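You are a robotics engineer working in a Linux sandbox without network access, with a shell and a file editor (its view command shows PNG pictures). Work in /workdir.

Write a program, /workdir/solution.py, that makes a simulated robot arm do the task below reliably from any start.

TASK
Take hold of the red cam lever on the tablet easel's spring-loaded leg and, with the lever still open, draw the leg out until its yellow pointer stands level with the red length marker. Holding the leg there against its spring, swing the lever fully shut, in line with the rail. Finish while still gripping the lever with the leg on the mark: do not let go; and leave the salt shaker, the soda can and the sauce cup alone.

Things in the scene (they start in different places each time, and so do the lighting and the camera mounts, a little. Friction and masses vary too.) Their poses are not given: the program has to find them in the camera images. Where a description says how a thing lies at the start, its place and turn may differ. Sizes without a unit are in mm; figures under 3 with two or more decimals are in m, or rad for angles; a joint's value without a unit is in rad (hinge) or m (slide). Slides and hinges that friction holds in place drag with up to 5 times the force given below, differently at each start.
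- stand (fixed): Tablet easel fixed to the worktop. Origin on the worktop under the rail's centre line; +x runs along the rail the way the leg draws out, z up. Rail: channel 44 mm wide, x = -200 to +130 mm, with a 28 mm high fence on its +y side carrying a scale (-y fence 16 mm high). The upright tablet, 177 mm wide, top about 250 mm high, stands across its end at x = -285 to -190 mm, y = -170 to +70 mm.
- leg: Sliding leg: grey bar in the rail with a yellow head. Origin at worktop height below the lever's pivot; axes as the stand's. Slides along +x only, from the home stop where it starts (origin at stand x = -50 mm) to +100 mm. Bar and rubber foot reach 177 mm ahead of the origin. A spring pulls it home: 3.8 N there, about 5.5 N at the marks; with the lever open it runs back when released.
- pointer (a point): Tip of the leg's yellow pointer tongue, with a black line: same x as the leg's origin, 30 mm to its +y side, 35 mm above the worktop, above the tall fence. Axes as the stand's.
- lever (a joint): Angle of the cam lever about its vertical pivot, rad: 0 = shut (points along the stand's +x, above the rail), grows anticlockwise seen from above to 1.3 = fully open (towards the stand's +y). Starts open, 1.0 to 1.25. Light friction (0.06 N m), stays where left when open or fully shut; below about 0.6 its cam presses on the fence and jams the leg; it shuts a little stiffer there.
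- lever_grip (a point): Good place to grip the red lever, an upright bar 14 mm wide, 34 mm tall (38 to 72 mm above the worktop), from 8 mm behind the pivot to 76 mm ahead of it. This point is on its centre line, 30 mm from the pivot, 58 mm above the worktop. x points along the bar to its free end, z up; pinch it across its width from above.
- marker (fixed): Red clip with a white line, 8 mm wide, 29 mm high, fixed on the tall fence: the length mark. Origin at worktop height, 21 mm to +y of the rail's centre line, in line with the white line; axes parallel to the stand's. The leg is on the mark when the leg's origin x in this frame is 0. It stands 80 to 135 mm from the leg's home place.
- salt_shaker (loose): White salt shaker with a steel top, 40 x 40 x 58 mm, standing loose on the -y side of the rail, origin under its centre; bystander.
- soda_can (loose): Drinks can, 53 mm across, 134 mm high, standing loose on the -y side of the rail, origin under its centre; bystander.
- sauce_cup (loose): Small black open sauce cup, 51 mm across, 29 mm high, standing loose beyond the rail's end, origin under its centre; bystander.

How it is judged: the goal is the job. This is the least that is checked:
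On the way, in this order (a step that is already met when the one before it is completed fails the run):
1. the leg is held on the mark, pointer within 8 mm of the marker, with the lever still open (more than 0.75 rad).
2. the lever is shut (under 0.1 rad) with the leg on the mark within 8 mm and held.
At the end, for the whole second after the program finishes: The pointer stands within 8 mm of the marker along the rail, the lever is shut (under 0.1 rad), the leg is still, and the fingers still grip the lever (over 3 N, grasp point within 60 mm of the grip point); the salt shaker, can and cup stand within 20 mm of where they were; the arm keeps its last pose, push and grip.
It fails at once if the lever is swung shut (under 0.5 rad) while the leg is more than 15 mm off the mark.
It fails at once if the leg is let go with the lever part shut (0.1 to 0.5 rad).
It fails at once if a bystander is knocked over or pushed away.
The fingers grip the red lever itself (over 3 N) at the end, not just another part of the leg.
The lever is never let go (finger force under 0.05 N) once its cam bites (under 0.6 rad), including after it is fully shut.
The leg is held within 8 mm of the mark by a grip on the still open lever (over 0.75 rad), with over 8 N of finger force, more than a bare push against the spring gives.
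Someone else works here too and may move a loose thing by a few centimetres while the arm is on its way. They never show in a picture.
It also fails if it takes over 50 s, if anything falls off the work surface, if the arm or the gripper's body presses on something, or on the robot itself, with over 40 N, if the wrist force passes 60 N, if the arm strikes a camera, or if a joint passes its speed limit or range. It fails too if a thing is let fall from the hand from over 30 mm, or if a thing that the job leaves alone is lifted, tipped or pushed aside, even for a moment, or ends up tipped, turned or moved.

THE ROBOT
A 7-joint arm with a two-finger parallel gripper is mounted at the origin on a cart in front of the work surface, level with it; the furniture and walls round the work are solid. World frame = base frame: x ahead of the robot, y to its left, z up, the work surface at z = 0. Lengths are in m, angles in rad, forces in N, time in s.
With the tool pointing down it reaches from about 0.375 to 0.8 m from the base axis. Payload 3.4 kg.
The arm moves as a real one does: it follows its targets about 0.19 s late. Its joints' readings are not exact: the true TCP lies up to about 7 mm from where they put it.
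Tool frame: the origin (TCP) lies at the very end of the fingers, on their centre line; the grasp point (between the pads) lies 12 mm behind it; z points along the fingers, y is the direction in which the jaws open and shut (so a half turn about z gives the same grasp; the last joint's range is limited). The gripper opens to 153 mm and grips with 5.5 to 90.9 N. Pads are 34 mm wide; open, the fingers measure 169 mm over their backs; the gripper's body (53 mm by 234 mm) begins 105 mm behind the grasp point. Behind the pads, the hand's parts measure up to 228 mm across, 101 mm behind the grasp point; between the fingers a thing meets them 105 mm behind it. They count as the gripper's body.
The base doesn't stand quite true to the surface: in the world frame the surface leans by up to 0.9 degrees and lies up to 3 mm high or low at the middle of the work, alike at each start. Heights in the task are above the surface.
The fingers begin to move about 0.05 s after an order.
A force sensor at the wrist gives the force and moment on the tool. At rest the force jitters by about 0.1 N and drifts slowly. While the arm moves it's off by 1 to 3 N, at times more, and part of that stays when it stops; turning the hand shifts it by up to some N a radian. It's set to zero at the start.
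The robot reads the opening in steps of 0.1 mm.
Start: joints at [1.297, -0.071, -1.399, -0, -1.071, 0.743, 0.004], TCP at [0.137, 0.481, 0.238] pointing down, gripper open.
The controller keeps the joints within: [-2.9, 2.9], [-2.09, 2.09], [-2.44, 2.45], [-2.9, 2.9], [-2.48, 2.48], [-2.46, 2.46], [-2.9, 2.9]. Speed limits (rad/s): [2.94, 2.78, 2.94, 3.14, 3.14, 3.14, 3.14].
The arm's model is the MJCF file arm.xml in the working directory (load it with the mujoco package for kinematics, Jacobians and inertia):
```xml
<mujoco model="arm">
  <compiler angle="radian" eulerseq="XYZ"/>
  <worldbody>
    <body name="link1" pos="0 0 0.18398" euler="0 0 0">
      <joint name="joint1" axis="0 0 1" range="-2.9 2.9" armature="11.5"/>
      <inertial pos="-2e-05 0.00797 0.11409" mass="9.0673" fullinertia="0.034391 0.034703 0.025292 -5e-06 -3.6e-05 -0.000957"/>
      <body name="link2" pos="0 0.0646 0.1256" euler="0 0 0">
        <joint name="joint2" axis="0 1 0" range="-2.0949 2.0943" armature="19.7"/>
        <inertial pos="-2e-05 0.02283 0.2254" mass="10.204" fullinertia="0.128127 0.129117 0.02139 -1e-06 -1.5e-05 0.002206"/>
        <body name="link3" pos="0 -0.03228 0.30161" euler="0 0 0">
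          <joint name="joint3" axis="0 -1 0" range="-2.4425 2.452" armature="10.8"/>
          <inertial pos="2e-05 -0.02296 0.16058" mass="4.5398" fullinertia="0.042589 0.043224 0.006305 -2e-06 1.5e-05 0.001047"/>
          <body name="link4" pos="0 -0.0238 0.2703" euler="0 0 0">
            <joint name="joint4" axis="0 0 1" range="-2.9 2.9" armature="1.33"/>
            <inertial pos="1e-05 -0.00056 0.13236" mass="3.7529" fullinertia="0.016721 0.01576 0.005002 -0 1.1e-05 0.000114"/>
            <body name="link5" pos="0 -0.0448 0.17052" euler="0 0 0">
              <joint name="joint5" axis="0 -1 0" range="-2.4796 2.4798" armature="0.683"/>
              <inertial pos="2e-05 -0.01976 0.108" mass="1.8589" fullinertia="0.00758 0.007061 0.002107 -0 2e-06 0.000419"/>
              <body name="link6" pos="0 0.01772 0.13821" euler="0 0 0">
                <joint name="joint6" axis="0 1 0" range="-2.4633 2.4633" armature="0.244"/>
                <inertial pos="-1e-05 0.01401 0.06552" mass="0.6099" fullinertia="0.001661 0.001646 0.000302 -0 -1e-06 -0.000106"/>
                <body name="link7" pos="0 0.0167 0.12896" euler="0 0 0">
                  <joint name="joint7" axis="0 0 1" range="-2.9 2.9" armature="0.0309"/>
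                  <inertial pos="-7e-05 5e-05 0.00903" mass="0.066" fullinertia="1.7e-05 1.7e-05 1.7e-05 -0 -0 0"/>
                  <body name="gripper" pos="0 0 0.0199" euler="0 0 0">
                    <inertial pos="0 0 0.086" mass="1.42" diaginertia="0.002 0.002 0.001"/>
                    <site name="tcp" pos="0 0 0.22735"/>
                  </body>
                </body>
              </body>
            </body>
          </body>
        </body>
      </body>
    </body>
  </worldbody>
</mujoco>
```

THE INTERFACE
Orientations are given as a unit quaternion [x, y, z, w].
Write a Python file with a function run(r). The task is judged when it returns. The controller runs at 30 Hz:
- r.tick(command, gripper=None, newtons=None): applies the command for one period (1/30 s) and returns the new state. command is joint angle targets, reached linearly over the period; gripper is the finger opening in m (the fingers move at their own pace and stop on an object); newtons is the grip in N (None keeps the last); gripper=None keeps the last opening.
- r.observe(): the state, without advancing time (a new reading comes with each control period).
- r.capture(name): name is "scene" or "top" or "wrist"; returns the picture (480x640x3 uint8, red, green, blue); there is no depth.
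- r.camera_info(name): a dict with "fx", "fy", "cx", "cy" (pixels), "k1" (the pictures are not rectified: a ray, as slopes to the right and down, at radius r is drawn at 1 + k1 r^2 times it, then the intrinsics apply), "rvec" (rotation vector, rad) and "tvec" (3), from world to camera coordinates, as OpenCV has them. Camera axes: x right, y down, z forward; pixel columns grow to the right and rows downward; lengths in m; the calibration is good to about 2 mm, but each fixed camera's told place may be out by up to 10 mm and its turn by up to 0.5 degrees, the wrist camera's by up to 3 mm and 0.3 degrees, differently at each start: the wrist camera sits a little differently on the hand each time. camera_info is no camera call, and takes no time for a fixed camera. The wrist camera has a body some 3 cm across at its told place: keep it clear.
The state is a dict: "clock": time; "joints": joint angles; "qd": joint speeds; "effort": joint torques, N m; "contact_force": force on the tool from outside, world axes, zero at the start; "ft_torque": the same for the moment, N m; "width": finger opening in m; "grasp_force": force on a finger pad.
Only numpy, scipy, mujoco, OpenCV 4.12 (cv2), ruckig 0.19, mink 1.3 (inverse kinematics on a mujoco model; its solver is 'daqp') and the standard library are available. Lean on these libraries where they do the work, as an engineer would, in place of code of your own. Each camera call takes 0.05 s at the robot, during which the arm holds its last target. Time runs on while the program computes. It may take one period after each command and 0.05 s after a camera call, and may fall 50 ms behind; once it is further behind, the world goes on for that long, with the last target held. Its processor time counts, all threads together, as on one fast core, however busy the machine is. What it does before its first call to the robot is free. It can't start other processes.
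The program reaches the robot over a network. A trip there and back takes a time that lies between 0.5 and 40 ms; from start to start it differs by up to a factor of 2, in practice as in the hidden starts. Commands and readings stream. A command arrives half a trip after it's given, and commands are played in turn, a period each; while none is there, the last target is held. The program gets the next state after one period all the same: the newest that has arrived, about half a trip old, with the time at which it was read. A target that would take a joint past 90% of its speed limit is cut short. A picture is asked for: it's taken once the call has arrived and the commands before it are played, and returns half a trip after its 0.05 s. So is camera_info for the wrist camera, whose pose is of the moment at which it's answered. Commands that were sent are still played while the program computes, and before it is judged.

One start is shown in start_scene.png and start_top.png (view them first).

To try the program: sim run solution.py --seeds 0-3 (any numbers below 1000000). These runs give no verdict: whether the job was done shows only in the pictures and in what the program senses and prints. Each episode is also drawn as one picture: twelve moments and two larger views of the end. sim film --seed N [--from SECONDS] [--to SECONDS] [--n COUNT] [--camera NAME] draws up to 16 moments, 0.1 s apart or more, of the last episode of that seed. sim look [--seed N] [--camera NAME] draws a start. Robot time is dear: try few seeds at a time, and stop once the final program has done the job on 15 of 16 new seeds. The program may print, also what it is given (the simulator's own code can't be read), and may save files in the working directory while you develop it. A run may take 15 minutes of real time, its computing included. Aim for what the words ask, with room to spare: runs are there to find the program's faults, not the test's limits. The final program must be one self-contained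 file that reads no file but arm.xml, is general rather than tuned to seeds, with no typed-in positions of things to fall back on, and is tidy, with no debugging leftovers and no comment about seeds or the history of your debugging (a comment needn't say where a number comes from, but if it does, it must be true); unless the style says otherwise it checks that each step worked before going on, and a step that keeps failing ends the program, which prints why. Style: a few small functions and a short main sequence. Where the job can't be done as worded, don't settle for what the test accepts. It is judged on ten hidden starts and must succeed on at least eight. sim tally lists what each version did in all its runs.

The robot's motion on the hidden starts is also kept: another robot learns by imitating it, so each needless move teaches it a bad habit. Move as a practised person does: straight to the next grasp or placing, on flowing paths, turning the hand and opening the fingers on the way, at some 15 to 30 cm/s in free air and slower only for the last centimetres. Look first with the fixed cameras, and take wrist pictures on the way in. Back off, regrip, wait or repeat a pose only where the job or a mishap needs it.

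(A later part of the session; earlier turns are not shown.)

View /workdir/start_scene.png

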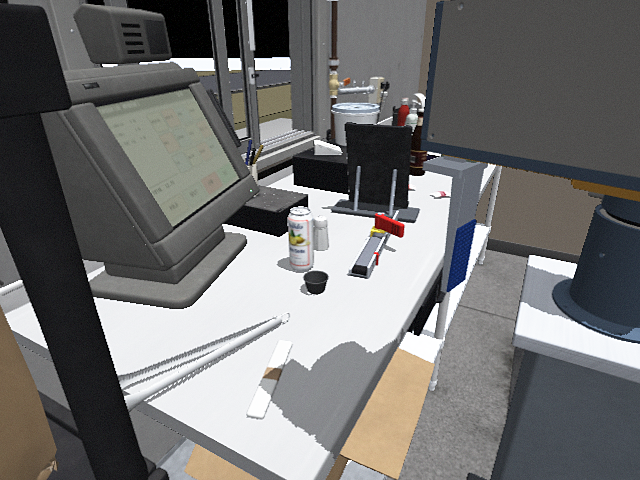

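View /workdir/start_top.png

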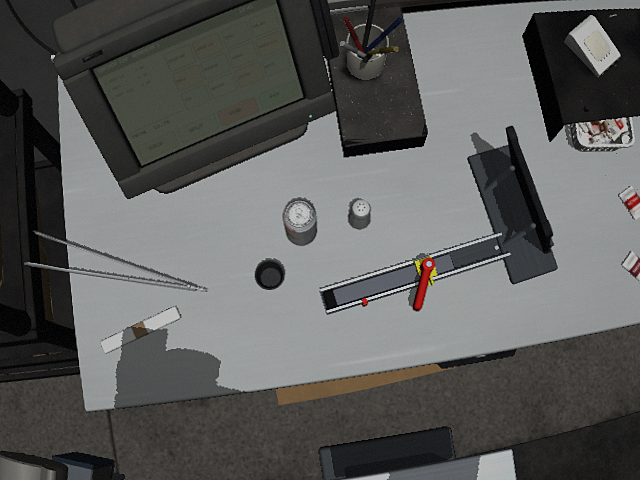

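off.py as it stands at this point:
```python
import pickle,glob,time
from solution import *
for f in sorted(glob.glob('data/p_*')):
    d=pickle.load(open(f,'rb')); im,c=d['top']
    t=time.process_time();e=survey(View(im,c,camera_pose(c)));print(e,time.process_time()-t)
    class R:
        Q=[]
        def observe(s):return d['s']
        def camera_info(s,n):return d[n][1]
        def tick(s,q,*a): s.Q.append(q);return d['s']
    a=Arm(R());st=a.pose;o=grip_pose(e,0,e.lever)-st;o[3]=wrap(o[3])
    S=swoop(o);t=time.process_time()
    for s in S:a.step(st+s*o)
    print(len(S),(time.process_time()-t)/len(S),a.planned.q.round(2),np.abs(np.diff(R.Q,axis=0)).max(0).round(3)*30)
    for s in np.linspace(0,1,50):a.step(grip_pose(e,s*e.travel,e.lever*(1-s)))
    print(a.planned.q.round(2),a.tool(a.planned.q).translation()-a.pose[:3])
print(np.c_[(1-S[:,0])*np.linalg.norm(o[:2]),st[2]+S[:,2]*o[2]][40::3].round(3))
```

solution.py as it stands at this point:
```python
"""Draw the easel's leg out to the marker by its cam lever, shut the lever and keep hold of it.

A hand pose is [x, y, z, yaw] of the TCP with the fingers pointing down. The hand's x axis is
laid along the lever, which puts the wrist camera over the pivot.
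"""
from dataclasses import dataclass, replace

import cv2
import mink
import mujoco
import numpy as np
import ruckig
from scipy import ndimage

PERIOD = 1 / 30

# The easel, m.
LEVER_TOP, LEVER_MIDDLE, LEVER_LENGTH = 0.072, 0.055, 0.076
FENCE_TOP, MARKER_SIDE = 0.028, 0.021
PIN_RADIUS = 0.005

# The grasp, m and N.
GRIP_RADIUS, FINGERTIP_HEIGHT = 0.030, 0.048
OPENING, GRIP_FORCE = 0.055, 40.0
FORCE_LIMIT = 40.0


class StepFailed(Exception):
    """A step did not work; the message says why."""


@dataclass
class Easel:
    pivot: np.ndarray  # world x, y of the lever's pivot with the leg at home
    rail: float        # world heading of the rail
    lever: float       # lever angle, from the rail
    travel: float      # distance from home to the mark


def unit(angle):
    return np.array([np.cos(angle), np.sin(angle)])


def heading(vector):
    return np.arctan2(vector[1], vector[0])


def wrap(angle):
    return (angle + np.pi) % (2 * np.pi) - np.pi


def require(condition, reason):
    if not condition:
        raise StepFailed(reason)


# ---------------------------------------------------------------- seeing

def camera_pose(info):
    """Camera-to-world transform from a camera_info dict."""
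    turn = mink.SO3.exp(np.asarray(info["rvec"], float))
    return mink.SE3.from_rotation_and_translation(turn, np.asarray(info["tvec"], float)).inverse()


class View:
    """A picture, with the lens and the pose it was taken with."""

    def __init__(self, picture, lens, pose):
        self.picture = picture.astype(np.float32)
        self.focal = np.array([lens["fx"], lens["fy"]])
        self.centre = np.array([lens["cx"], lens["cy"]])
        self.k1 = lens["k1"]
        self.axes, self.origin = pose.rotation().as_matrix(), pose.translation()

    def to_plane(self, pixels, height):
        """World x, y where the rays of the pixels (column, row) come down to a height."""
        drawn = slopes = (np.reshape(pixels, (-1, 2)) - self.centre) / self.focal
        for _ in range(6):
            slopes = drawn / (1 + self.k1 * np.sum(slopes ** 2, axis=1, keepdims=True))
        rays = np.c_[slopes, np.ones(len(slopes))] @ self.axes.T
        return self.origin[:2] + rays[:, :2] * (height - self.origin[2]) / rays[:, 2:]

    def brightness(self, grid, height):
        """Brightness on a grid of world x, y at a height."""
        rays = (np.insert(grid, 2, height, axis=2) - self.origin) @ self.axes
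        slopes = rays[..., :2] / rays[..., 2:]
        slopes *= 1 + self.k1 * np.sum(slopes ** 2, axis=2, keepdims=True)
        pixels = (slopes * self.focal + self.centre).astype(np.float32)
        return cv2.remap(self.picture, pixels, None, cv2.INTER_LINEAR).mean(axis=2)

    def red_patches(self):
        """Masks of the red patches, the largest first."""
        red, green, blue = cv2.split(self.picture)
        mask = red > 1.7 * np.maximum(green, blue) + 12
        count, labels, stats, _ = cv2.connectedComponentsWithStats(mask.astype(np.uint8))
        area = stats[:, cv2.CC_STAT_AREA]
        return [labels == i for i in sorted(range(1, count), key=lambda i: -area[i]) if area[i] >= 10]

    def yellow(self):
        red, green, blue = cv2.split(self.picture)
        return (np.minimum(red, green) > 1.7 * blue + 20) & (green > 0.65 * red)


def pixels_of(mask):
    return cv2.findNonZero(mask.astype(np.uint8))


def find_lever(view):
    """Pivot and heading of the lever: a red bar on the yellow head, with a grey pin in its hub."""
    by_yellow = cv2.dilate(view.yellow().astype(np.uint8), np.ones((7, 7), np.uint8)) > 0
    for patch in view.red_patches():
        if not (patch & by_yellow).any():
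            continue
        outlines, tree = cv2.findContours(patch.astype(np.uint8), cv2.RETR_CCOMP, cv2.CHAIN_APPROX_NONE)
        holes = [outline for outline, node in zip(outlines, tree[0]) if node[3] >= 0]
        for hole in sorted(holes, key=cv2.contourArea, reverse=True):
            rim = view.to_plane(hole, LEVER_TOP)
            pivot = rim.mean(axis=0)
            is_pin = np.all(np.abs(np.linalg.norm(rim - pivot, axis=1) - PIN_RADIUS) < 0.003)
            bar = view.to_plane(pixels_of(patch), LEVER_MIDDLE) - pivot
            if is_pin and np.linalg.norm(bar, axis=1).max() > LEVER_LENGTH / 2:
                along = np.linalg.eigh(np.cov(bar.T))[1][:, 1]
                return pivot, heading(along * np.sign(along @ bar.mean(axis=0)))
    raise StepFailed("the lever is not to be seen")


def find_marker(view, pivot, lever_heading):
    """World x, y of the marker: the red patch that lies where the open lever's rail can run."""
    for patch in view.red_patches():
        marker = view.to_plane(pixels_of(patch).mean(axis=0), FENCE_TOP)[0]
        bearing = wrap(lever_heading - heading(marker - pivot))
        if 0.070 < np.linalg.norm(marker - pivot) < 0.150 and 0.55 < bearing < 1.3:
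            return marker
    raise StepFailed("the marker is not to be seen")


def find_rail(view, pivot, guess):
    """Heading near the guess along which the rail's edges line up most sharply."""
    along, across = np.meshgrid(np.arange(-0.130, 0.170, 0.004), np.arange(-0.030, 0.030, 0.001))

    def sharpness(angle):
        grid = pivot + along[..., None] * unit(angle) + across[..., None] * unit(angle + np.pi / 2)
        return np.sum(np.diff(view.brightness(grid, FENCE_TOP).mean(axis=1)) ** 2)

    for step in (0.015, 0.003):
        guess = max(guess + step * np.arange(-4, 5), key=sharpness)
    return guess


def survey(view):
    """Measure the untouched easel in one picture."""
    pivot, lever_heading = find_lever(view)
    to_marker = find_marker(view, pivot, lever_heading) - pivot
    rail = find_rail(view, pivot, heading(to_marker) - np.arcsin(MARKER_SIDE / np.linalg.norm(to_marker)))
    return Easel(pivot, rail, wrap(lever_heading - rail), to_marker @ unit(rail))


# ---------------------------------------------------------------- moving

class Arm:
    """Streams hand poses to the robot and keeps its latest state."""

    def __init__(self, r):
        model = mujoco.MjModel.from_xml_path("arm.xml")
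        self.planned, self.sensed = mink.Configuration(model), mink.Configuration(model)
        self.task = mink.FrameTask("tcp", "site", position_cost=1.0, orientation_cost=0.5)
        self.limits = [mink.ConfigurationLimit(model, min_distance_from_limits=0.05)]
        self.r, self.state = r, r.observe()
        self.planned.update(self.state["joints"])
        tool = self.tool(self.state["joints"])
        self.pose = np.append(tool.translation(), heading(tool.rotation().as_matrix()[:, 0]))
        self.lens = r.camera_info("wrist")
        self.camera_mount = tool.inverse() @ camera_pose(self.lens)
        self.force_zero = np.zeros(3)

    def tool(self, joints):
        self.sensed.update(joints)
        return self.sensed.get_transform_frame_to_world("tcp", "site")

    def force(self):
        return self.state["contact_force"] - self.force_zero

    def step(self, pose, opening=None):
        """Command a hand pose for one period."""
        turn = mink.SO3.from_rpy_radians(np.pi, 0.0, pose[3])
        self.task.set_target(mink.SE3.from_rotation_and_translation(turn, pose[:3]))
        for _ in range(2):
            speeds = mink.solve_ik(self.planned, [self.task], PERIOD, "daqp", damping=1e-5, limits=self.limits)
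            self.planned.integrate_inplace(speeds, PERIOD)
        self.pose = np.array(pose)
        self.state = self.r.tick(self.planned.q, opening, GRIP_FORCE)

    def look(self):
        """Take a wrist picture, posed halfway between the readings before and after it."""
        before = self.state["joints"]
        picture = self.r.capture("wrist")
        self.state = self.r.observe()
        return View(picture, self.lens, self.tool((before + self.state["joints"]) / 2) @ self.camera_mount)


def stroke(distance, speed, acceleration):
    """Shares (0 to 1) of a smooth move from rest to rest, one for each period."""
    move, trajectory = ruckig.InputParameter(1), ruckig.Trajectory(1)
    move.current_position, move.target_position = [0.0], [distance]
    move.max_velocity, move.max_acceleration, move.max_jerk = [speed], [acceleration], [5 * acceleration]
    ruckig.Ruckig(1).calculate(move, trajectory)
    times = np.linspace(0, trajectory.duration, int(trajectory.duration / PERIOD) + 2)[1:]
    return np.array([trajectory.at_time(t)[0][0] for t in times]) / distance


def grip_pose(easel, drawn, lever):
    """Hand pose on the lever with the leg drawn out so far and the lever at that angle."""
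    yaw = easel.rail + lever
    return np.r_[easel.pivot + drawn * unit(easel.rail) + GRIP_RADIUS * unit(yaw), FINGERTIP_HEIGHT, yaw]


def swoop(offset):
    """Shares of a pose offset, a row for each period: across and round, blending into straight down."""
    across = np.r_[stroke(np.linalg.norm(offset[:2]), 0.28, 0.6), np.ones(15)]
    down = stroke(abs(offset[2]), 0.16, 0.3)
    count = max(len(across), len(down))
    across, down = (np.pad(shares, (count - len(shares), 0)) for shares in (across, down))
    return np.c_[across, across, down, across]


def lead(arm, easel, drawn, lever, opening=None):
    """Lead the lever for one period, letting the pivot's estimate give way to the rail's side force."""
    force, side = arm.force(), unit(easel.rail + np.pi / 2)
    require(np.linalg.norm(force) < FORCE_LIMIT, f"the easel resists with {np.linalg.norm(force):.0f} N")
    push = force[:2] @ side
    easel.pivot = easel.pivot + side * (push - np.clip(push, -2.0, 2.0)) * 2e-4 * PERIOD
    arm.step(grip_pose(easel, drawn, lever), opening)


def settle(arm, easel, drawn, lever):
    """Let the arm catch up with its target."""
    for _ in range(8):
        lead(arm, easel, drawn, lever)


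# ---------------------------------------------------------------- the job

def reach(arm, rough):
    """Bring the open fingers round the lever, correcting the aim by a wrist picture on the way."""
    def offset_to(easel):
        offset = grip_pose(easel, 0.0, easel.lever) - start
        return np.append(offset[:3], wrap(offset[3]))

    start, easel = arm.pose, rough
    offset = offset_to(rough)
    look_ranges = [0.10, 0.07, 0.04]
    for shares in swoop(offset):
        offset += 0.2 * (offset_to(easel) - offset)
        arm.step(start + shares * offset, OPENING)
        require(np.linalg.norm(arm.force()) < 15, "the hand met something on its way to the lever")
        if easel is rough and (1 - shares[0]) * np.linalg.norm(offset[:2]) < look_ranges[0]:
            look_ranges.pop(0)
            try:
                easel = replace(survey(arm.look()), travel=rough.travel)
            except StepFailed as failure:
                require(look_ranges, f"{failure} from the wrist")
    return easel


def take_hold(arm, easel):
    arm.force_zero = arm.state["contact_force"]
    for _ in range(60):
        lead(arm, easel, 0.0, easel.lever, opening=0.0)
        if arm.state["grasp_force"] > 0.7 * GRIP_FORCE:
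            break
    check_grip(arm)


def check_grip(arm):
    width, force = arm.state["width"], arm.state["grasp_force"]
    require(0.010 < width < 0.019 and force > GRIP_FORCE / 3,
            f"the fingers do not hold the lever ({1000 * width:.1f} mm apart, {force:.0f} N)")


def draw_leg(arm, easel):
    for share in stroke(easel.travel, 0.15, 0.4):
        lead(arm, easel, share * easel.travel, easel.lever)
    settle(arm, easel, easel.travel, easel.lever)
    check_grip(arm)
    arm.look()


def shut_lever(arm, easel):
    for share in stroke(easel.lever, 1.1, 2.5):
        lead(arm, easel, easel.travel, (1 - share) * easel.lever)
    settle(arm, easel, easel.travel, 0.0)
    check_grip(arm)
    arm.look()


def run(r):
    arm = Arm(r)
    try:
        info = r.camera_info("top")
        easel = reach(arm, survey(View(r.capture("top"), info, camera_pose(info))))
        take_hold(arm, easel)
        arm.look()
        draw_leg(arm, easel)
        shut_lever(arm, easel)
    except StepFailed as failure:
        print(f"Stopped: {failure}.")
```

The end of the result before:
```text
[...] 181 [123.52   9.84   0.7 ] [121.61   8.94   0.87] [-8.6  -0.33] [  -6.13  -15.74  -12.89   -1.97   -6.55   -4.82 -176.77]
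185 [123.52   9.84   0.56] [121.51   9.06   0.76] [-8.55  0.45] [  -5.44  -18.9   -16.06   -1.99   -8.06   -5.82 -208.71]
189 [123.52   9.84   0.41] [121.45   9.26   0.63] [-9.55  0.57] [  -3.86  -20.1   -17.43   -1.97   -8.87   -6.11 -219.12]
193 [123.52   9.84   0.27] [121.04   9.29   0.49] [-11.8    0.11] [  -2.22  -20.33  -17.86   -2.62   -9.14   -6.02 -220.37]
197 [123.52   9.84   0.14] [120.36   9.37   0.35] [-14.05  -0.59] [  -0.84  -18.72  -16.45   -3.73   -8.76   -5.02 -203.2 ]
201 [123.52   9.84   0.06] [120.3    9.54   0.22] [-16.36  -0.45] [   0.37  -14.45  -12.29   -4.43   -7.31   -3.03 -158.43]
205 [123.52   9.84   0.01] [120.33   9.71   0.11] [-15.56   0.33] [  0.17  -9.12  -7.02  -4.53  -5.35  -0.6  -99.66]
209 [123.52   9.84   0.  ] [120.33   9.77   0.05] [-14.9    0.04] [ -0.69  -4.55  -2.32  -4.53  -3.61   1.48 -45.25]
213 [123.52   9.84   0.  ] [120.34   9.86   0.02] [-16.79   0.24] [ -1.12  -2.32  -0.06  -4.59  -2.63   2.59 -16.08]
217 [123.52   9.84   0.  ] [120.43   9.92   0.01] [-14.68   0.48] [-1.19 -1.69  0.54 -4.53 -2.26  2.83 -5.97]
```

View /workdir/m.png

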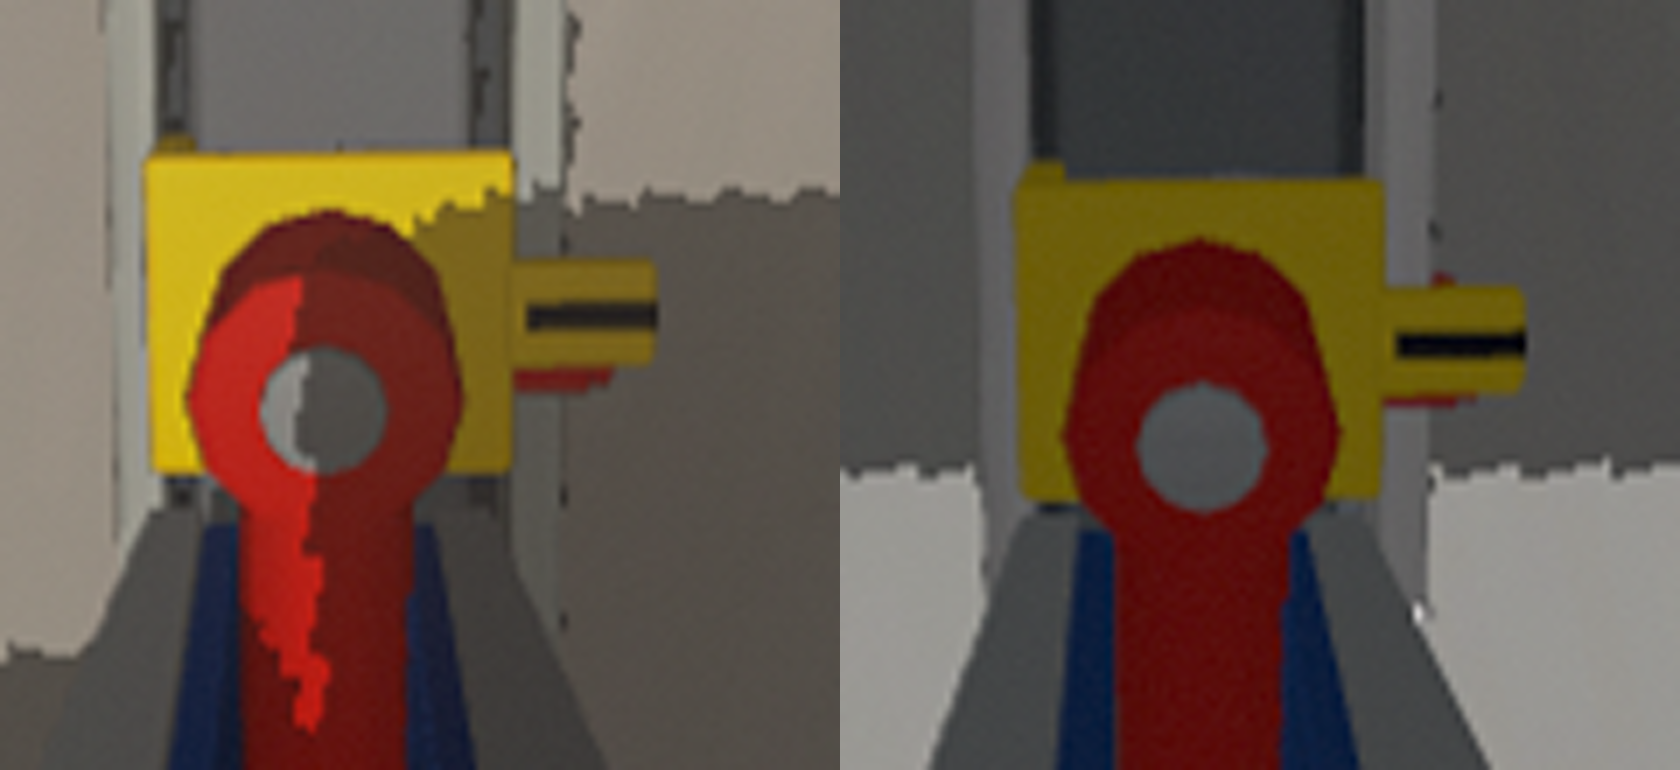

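```bash
cd /workdir; python - <<'E'
s=open('solution.py').read()
s=s.replace("from scipy import ndimage\n","").replace("PERIOD = 1 / 30\n","PERIOD, CAMERA_TIME = 1 / 30, 0.05  # s\n")
s=s.replace("""FORCE_LIMIT = 40.0
""","""
# Leading the lever.
ARM_YIELD = 0.0025                    # m the arm is pulled back by the leg's spring
COMPLIANCE, DEAD_BAND = 2e-4, 2.0     # m/s per N, and N, of giving way across the rail
FREE_FORCE, WORK_FORCE = 15.0, 40.0   # N at which to stop, in free air and on the lever
MARK_TOLERANCE = 0.003                # m, before the lever is swung
LOCKED_TOLERANCE = 0.007              # m, after it: the cam rolls the leg back a little
SHUT_TOLERANCE, OPEN_ANGLE = 0.04, 0.85  # rad
""")
a=s.index("    def red_patches");b=s.index("    def yellow")
s=s[:a]+'''    def red(self):
        red, green, blue = cv2.split(self.picture)
        return red > 1.7 * np.maximum(green, blue) + 12

'''+s[b:]
s=s.replace('''    for patch in view.red_patches():
        if not (patch & by_yellow).any():
            continue
''','''    labels = cv2.connectedComponents(view.red().astype(np.uint8))[1]
    patches = [labels == label for label in np.unique(labels[by_yellow]) if label]
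    for patch in sorted(patches, key=np.count_nonzero, reverse=True):
''')
a=s.index("def find_marker");b=s.index("def find_rail")
s=s[:a]+'''def find_marker(view, pivot, lever_heading):
    """World x, y of the marker: the red that lies where the open lever's rail can run."""
    spots = view.to_plane(pixels_of(view.red()), FENCE_TOP) - pivot
    distance, bearing = np.linalg.norm(spots, axis=1), wrap(lever_heading - heading(spots.T))
    spots = spots[(0.070 < distance) & (distance < 0.150) & (0.55 < bearing) & (bearing < 1.3)]
    require(len(spots) >= 10 and spots.std(axis=0).max() < 0.008, "the marker is not to be seen")
    return pivot + spots.mean(axis=0)


'''+s[b:]
a=s.index("def survey");b=s.index("# ---------------------------------------------------------------- moving")
s=s[:a]+'''def survey(r):
    """Measure the untouched easel with the top camera."""
    info = r.camera_info("top")
    view = View(r.capture("top"), info, camera_pose(info))
    pivot, lever_heading = find_lever(view)
    to_marker = find_marker(view, pivot, lever_heading) - pivot
    rail = find_rail(view, pivot, heading(to_marker) - np.arcsin(MARKER_SIDE / np.linalg.norm(to_marker)))
    return Easel(pivot, rail, wrap(lever_heading - rail), to_marker @ unit(rail))


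def resurvey(arm, easel):
    """The easel with its pivot, rail and lever as the wrist camera sees them now."""
    view = arm.look()
    pivot, lever_heading = find_lever(view)
    rail = find_rail(view, pivot, easel.rail)
    return replace(easel, pivot=pivot, rail=rail, lever=wrap(lever_heading - rail))


def read_leg(arm, home):
    """How far the leg is short of the mark, and the lever's angle."""
    now = retry(resurvey, arm, home)
    return home.travel - (now.pivot - home.pivot) @ unit(home.rail), now.lever


'''+s[b:]
s=s.replace("world x, y of the lever's pivot with the leg at home","world x, y of the lever's pivot")
s=s.replace('''        raise StepFailed(reason)

''','''        raise StepFailed(reason)


def retry(measure, *arguments):
    """Give a measurement three tries."""
    for _ in range(2):
        with suppress(StepFailed):
            return measure(*arguments)
    return measure(*arguments)

''',1).replace("from dataclasses","from contextlib import suppress\nfrom dataclasses")
a=s.index("    def look(self)");b=s.index("def stroke")
s=s[:a]+'''    def look(self):
        """Take a wrist picture, posed by the joints' angles at the moment it was taken."""
        before = self.r.observe()
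        picture = self.r.capture("wrist")
        self.state = after = self.r.observe()
        back = CAMERA_TIME / max(after["clock"] - before["clock"], CAMERA_TIME)
        joints = after["joints"] + back * (before["joints"] - after["joints"])
        return View(picture, self.lens, self.tool(joints) @ self.camera_mount)


'''+s[b:]
s=s.replace('''    def force(self):
''','''    def lag(self):
        """From where the TCP is to where it was told to be."""
        return self.pose[:3] - self.tool(self.state["joints"]).translation()

    def force(self):
''')
a=s.index("def grip_pose");b=s.index("def swoop")
s=s[:a]+s[b:]
s=s[:s.index("def lead(")]+'''def lead(arm, rail, advance=0.0, turn=0.0):
    """For one period, advance the pivot along the rail and turn about it, giving way in the other directions."""
    force, along = arm.force(), np.append(unit(rail), 0.0)
    require(np.linalg.norm(force) < WORK_FORCE, f"the easel resists with {np.linalg.norm(force):.0f} N")
    strain = force - along * (force @ along)
    give = COMPLIANCE * PERIOD * strain * (1 - DEAD_BAND / max(np.linalg.norm(strain), DEAD_BAND))
    yaw = arm.pose[3]
    arc = np.append(GRIP_RADIUS * (unit(yaw + turn) - unit(yaw)), 0.0)
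    arm.step(arm.pose + np.append(advance * along + arc + give, turn))


def lead_stroke(arm, rail, shares, advance=0.0, turn=0.0):
    """Lead the lever through a stroke, and on until the arm has caught up, watching the grip."""
    for part in np.r_[np.diff(shares, prepend=0.0), np.zeros(7)]:
        lead(arm, rail, part * advance, part * turn)
        check_grip(arm)


def check_grip(arm):
    width, force = arm.state["width"], arm.state["grasp_force"]
    require(0.010 < width < 0.020 and force > GRIP_FORCE / 4,
            f"the fingers do not hold the lever ({1000 * width:.1f} mm apart, {force:.0f} N)")


# ---------------------------------------------------------------- the job

def reach(arm, rough):
    """Bring the open fingers round the lever, correcting the aim by a wrist picture on the way."""
    def offset_to(easel):
        yaw = easel.rail + easel.lever
        grip = np.append(easel.pivot + GRIP_RADIUS * unit(yaw), FINGERTIP_HEIGHT)
        return np.append(grip - start[:3], wrap(yaw - start[3]))

    start, aim = arm.pose, rough
    offset = offset_to(aim)
    for shares in swoop(offset):
        offset += 0.2 * (offset_to(aim) - offset)
        arm.step(start + shares * offset, OPENING)
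        require(np.linalg.norm(arm.force()) < FREE_FORCE, "the hand met something on its way to the lever")
        if aim is rough and (1 - shares[0]) * np.linalg.norm(offset[:2]) < 0.035:
            aim = retry(resurvey, arm, rough)
    return aim


def take_hold(arm, easel):
    """Pinch the lever; returns the easel as seen, with the leg still at home, while the fingers close."""
    arm.force_zero = arm.state["contact_force"]
    arm.step(arm.pose, opening=0.0)
    home = retry(resurvey, arm, easel)
    for _ in range(45):
        lead(arm, home.rail)
        if arm.state["grasp_force"] > 0.9 * GRIP_FORCE:
            break
    check_grip(arm)
    return home


def draw_leg(arm, home):
    """Draw the leg out to the mark with the lever open; returns the lever's angle there."""
    short, lever = read_leg(arm, home)
    advance = short + ARM_YIELD - arm.lag()[:2] @ unit(home.rail)
    for _ in range(3):
        lead_stroke(arm, home.rail, stroke(abs(advance), 0.15, 0.4), advance=advance)
        advance, lever = read_leg(arm, home)
        require(lever > OPEN_ANGLE, f"the lever swung to {lever:.2f} rad while the leg was drawn")
        if abs(advance) < MARK_TOLERANCE:
            return lever
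    raise StepFailed(f"the leg stays {1000 * abs(advance):.0f} mm off the mark")


def shut_lever(arm, home, lever):
    """Swing the lever into line with the rail while its pivot stays on the mark."""
    for _ in range(3):
        lead_stroke(arm, home.rail, stroke(lever, 1.1, 2.5), turn=-lever)
        short, lever = read_leg(arm, home)
        if lever < SHUT_TOLERANCE:
            require(abs(short) < LOCKED_TOLERANCE, f"the leg locked {1000 * abs(short):.0f} mm off the mark")
            return
    raise StepFailed(f"the lever stays {lever:.2f} rad open")


def run(r):
    arm = Arm(r)
    try:
        easel = reach(arm, retry(survey, r))
        home = take_hold(arm, easel)
        lever = draw_leg(arm, home)
        shut_lever(arm, home, lever)
        print("Done: the leg is on the mark and the lever is shut and held.")
    except StepFailed as failure:
        print(f"Stopped: {failure}.")
'''
s=s.replace("    short, lever = read_leg(arm, home)\n    advance =","    short, _ = read_leg(arm, home)\n    advance =")
open('solution.py','w').write(s)
h=open('harness.txt').read()
h+='''
_rl=read_leg
def read_leg(arm,home):
    x=_rl(arm,home); print('short %.1f lever %.3f'%(x[0]*1e3,x[1]),'F',arm.force().round(0),'grip %.0f'%arm.state['grasp_force']); return x
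_th=take_hold
def take_hold(arm,e):
    h=_th(arm,e); print('moving-vs-rest',((e.pivot-h.pivot)*1e3).round(1),'%.3f %.3f'%(e.rail-h.rail,e.lever-h.lever),'travel %.1f'%(e.travel*1e3)); return h
'''
open('harness.txt','w').write(h)
E
cat > ends.py <<'E'
import pickle,sys,cv2,numpy as np
o=[]
for f in sys.argv[1:]:
    T,P,I=pickle.load(open(f,'rb'))
    b=cv2.resize(P[-2][1][170:280,270:390,::-1],None,fx=4,fy=4,interpolation=cv2.INTER_CUBIC);cv2.putText(b,f[5:12],(5,20),0,.6,(0,255,0),2);o.append(b)
o+=[o[0]*0]*(-len(o)%4)
cv2.imwrite('m.png',np.vstack([np.hstack(o[i:i+4]) for i in range(0,len(o),4)]))
E
mkdir -p old; mv data/r_* old; cat solution.py harness.txt > dev.py; sim run dev.py --seeds 2-5; python ends.py data/r_*
```

View /workdir/m.png

```text
seed 2: ran (8.8 s)
  peaks (forces smoothed over 0.04 s; joint_speed as a share of its limit): {'wrist_N': 17.98, 'joint_speed': 0.34}
  printed:
    moving-vs-rest [-0.9 -1.2] -0.003 0.004 travel 113.9
    short 114.0 lever 1.089 F [-1.  2.  5.] grip 40
    short 0.1 lever 1.085 F [ 1. -7.  4.] grip 40
    short 1.7 lever 0.007 F [  4. -17.   1.] grip 40
    Done: the leg is on the mark and the lever is shut and held.
    data/r_83590.pkl
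seed 3: ran (8.76 s)
  peaks (forces smoothed over 0.04 s; joint_speed as a share of its limit): {'wrist_N': 16.8, 'joint_speed': 0.35}
  printed:
    moving-vs-rest [ 0.2 -1.4] -0.006 0.007 travel 86.0
    short 86.1 lever 1.008 F [-1.  0.  5.] grip 40
    short -0.5 lever 1.003 F [ 1. -6.  3.] grip 40
    short 1.2 lever -0.005 F [  1. -13.   2.] grip 40
    Done: the leg is on the mark and the lever is shut and held.
    data/r_13447.pkl
seed 4: ran (8.97 s)
  peaks (forces smoothed over 0.04 s; joint_speed as a share of its limit): {'wrist_N': 20.25, 'joint_speed': 0.34}
  printed:
    moving-vs-rest [-1.1  1.7] 0.000 -0.000 travel 112.8
    short 111.7 lever 1.183 F [-3. -3.  8.] grip 40
    short -0.3 lever 1.183 F [ 1. -6.  3.] grip 40
    short 3.7 lever 0.009 F [  2. -14.   3.] grip 40
    Done: the leg is on the mark and the lever is shut and held.
    data/r_14654.pkl
seed 5: ran (8.72 s)
  peaks (forces smoothed over 0.04 s; joint_speed as a share of its limit): {'wrist_N': 15.28, 'joint_speed': 0.35}
  printed:
    moving-vs-rest [-0.8  0.8] 0.000 0.003 travel 83.2
    short 83.2 lever 1.146 F [-2. -2.  8.] grip 40
    short -0.8 lever 1.144 F [ 1. -5.  3.] grip 40
    short 1.0 lever 0.010 F [ -1. -16.   2.] grip 40
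    Done: the leg is on the mark and the lever is shut and held.
    data/r_98891.pkl
seed 2 drawn, picture: /workdir/pics/film_10_2.png
seed 3 drawn, picture: /workdir/pics/film_10_3.png
seed 4 drawn, picture: /workdir/pics/film_10_4.png
seed 5 drawn, picture: /workdir/pics/film_10_5.png
4 run
```

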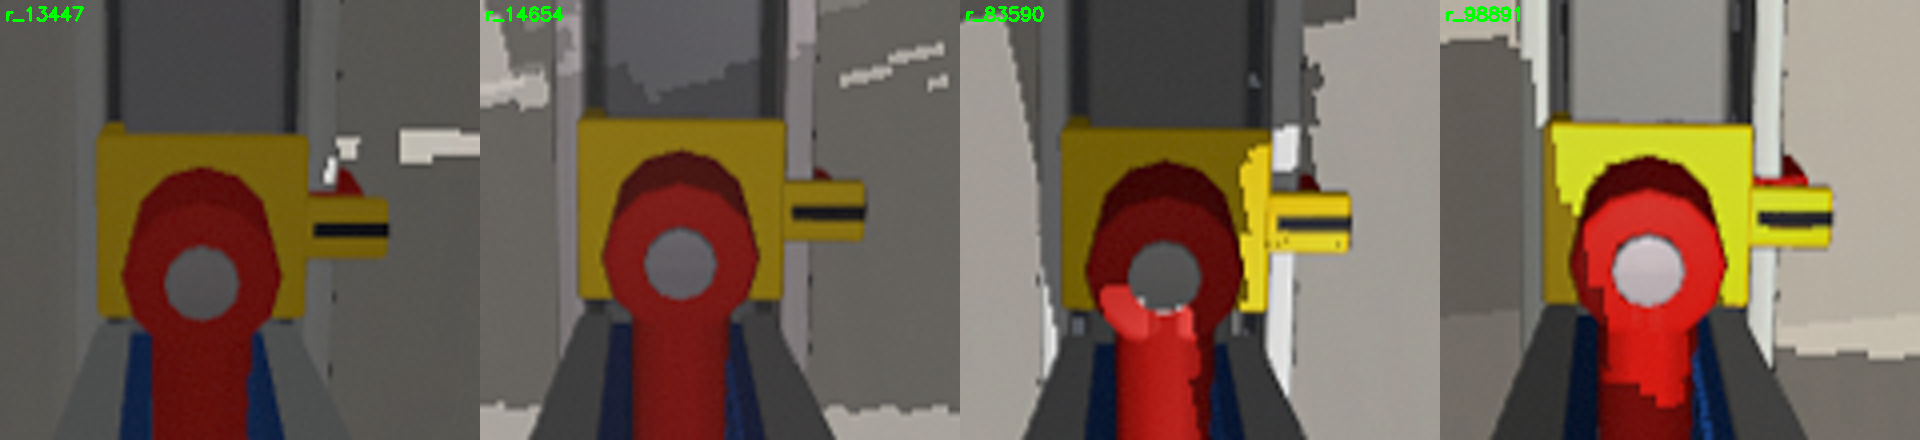

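```bash
cd /workdir; for s in $(seq 100 139); do sim look --seed $s --camera top; done | awk '{print $2}' > looks.txt; cat > off.py <<'E'
import pickle,glob
from solution import *
c=pickle.load(open(sorted(glob.glob('data/p_*'))[1],'rb'))['top'][1]
o=[]
for f in open('looks.txt').read().split()+['start_top.png']:
    im=cv2.imread(f)[...,::-1];res=[]
    for g,b in((1,0),(.5,0),(1.6,0),(1,35)):
        class R:
            def camera_info(s,n):return c
            def capture(s,n):return np.clip(im*float(g)+b,0,255)
        try:e=survey(R());res.append('%.3f %.2f %.1f'%(e.rail,e.lever,e.travel*1e3))
        except StepFailed as x:res.append(str(x))
    print(f[-11:],e.pivot.round(2),res)
E
python off.py
```

View /workdir/pics/film_10_4.png

```text
/look_9.png [ 0.49 -0.12] ['1.416 1.25 134.8', '1.416 1.25 134.8', '1.416 1.25 134.8', '1.418 1.25 134.8']
look_10.png [ 0.5  -0.06] ['1.644 1.13 97.2', '1.642 1.13 97.2', '1.644 1.13 97.0', '1.645 1.12 96.7']
look_11.png [ 0.49 -0.06] ['1.469 1.22 119.4', '1.468 1.23 119.5', '1.469 1.23 119.3', '1.468 1.22 119.5']
look_12.png [ 0.45 -0.04] ['1.716 1.05 128.7', '1.718 1.05 128.4', '1.718 1.05 128.9', '1.718 1.05 128.7']
look_13.png [ 0.46 -0.06] ['1.364 1.14 103.7', '1.365 1.13 103.8', '1.363 1.14 103.7', '1.365 1.14 103.7']
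look_14.png [0.5  0.03] ['1.572 1.18 102.9', '1.572 1.19 103.3', '1.572 1.18 103.0', '1.573 1.18 103.4']
look_15.png [ 0.52 -0.09] ['1.523 1.01 136.3', '1.525 1.01 136.3', '1.523 1.01 136.3', '1.523 1.01 136.3']
look_16.png [ 0.45 -0.03] ['1.588 1.07 108.5', '1.587 1.08 108.7', '1.588 1.07 108.5', '1.587 1.07 108.6']
look_17.png [ 0.47 -0.07] ['1.366 1.02 95.4', '1.365 1.01 95.4', '1.365 1.02 95.8', '1.365 1.02 95.6']
look_18.png [0.46 0.08] ['1.461 1.14 115.9', '1.461 1.14 116.1', '1.461 1.14 115.9', '1.459 1.14 116.2']
look_19.png [ 0.47 -0.06] ['1.509 1.21 95.5', '1.508 1.21 95.6', '1.509 1.21 95.5', '1.508 1.21 95.4']
look_20.png [ 0.44 -0.11] ['1.640 1.21 126.4', '1.643 1.21 126.5', '1.643 1.21 126.5', '1.641 1.21 126.0']
look_21.png [ 0.44 -0.  ] ['1.252 1.03 84.9', '1.251 1.03 85.1', '1.250 1.03 85.4', '1.250 1.03 85.1']
look_22.png [ 0.46 -0.01] ['1.566 1.20 106.5', '1.566 1.21 106.2', '1.566 1.20 106.5', '1.566 1.21 106.1']
look_23.png [ 0.47 -0.09] ['1.632 1.13 115.8', '1.632 1.13 115.6', '1.632 1.13 115.8', '1.630 1.12 115.6']
look_24.png [ 0.47 -0.06] ['1.645 1.06 82.1', '1.646 1.06 81.9', '1.644 1.06 82.1', '1.646 1.06 81.9']
look_25.png [0.48 0.02] ['1.737 1.20 111.9', '1.738 1.20 112.0', '1.737 1.19 112.1', '1.736 1.20 111.8']
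look_26.png [ 0.52 -0.1 ] ['1.445 1.23 109.5', '1.447 1.23 109.4', '1.447 1.23 109.5', '1.446 1.22 109.3']
look_27.png [0.46 0.03] ['1.379 1.25 110.2', '1.380 1.25 110.2', '1.379 1.25 110.2', '1.381 1.25 110.2']
look_28.png [0.46 0.02] ['1.432 1.13 122.9', '1.434 1.13 122.8', '1.432 1.13 122.9', '1.433 1.13 122.9']
look_29.png [0.49 0.03] ['1.623 1.04 114.6', '1.624 1.04 114.3', '1.623 1.04 114.6', '1.623 1.04 114.4']
look_30.png [ 0.49 -0.06] ['1.715 1.17 113.3', '1.715 1.17 113.1', '1.715 1.17 113.4', '1.716 1.17 113.2']
look_31.png [ 0.53 -0.08] ['1.414 1.15 128.7', '1.414 1.16 128.9', '1.415 1.15 128.6', '1.416 1.16 128.7']
look_32.png [ 0.51 -0.1 ] ['1.361 1.06 92.0', '1.361 1.06 92.2', '1.362 1.06 92.2', '1.361 1.06 92.2']
look_33.png [ 0.46 -0.08] ['1.562 1.23 118.0', '1.562 1.23 117.7', '1.562 1.23 118.1', '1.561 1.23 117.5']
look_34.png [0.47 0.06] ['1.361 1.07 85.7', '1.362 1.07 85.7', '1.362 1.07 85.7', '1.363 1.06 86.2']
look_35.png [0.49 0.01] ['1.795 1.08 90.5', '1.794 1.08 90.4', '1.794 1.08 90.5', '1.793 1.08 90.1']
look_36.png [ 0.5  -0.08] ['1.745 1.02 100.0', '1.745 1.01 100.3', '1.745 1.02 100.4', '1.747 1.02 100.0']
look_37.png [ 0.5  -0.07] ['1.513 1.25 87.0', '1.512 1.25 87.2', '1.515 1.25 87.1', '1.512 1.24 87.2']
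look_38.png [ 0.52 -0.07] ['1.789 1.10 126.7', '1.790 1.09 126.7', '1.788 1.10 126.6', '1.790 1.10 126.6']
look_39.png [ 0.51 -0.04] ['1.513 1.02 123.9', '1.513 1.01 123.7', '1.513 1.02 123.8', '1.513 1.02 123.5']
look_40.png [0.48 0.03] ['1.344 1.07 85.0', '1.342 1.07 85.1', '1.344 1.07 85.1', '1.344 1.07 85.1']
look_41.png [0.49 0.01] ['1.697 1.20 128.4', '1.698 1.20 128.6', '1.700 1.19 128.5', '1.697 1.19 128.2']
look_42.png [ 0.49 -0.07] ['1.594 1.23 113.9', '1.595 1.23 113.9', '1.594 1.23 113.7', '1.596 1.23 113.9']
look_43.png [ 0.43 -0.11] ['1.687 1.06 99.2', '1.686 1.07 99.6', '1.685 1.06 99.2', '1.686 1.06 99.7']
look_44.png [ 0.48 -0.09] ['1.764 1.12 93.9', '1.765 1.12 93.9', '1.766 1.12 94.0', '1.766 1.11 93.5']
look_45.png [ 0.48 -0.03] ['1.446 1.24 126.7', '1.446 1.25 126.7', '1.446 1.25 126.7', '1.445 1.25 126.8']
look_46.png [ 0.53 -0.06] ['1.619 1.19 108.5', '1.620 1.19 108.0', '1.620 1.19 108.6', '1.619 1.19 108.0']
look_47.png [0.44 0.  ] ['1.751 1.09 130.0', '1.750 1.10 129.7', '1.750 1.09 129.7', '1.751 1.10 129.6']
look_48.png [0.42 0.  ] ['1.299 1.02 134.1', '1.301 1.01 133.9', '1.299 1.02 133.7', '1.299 1.01 134.2']
art_top.png [ 0.49 -0.04] ['1.838 1.01 115.5', '1.838 1.01 115.8', '1.840 1.01 115.8', '1.838 1.01 115.7']
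```

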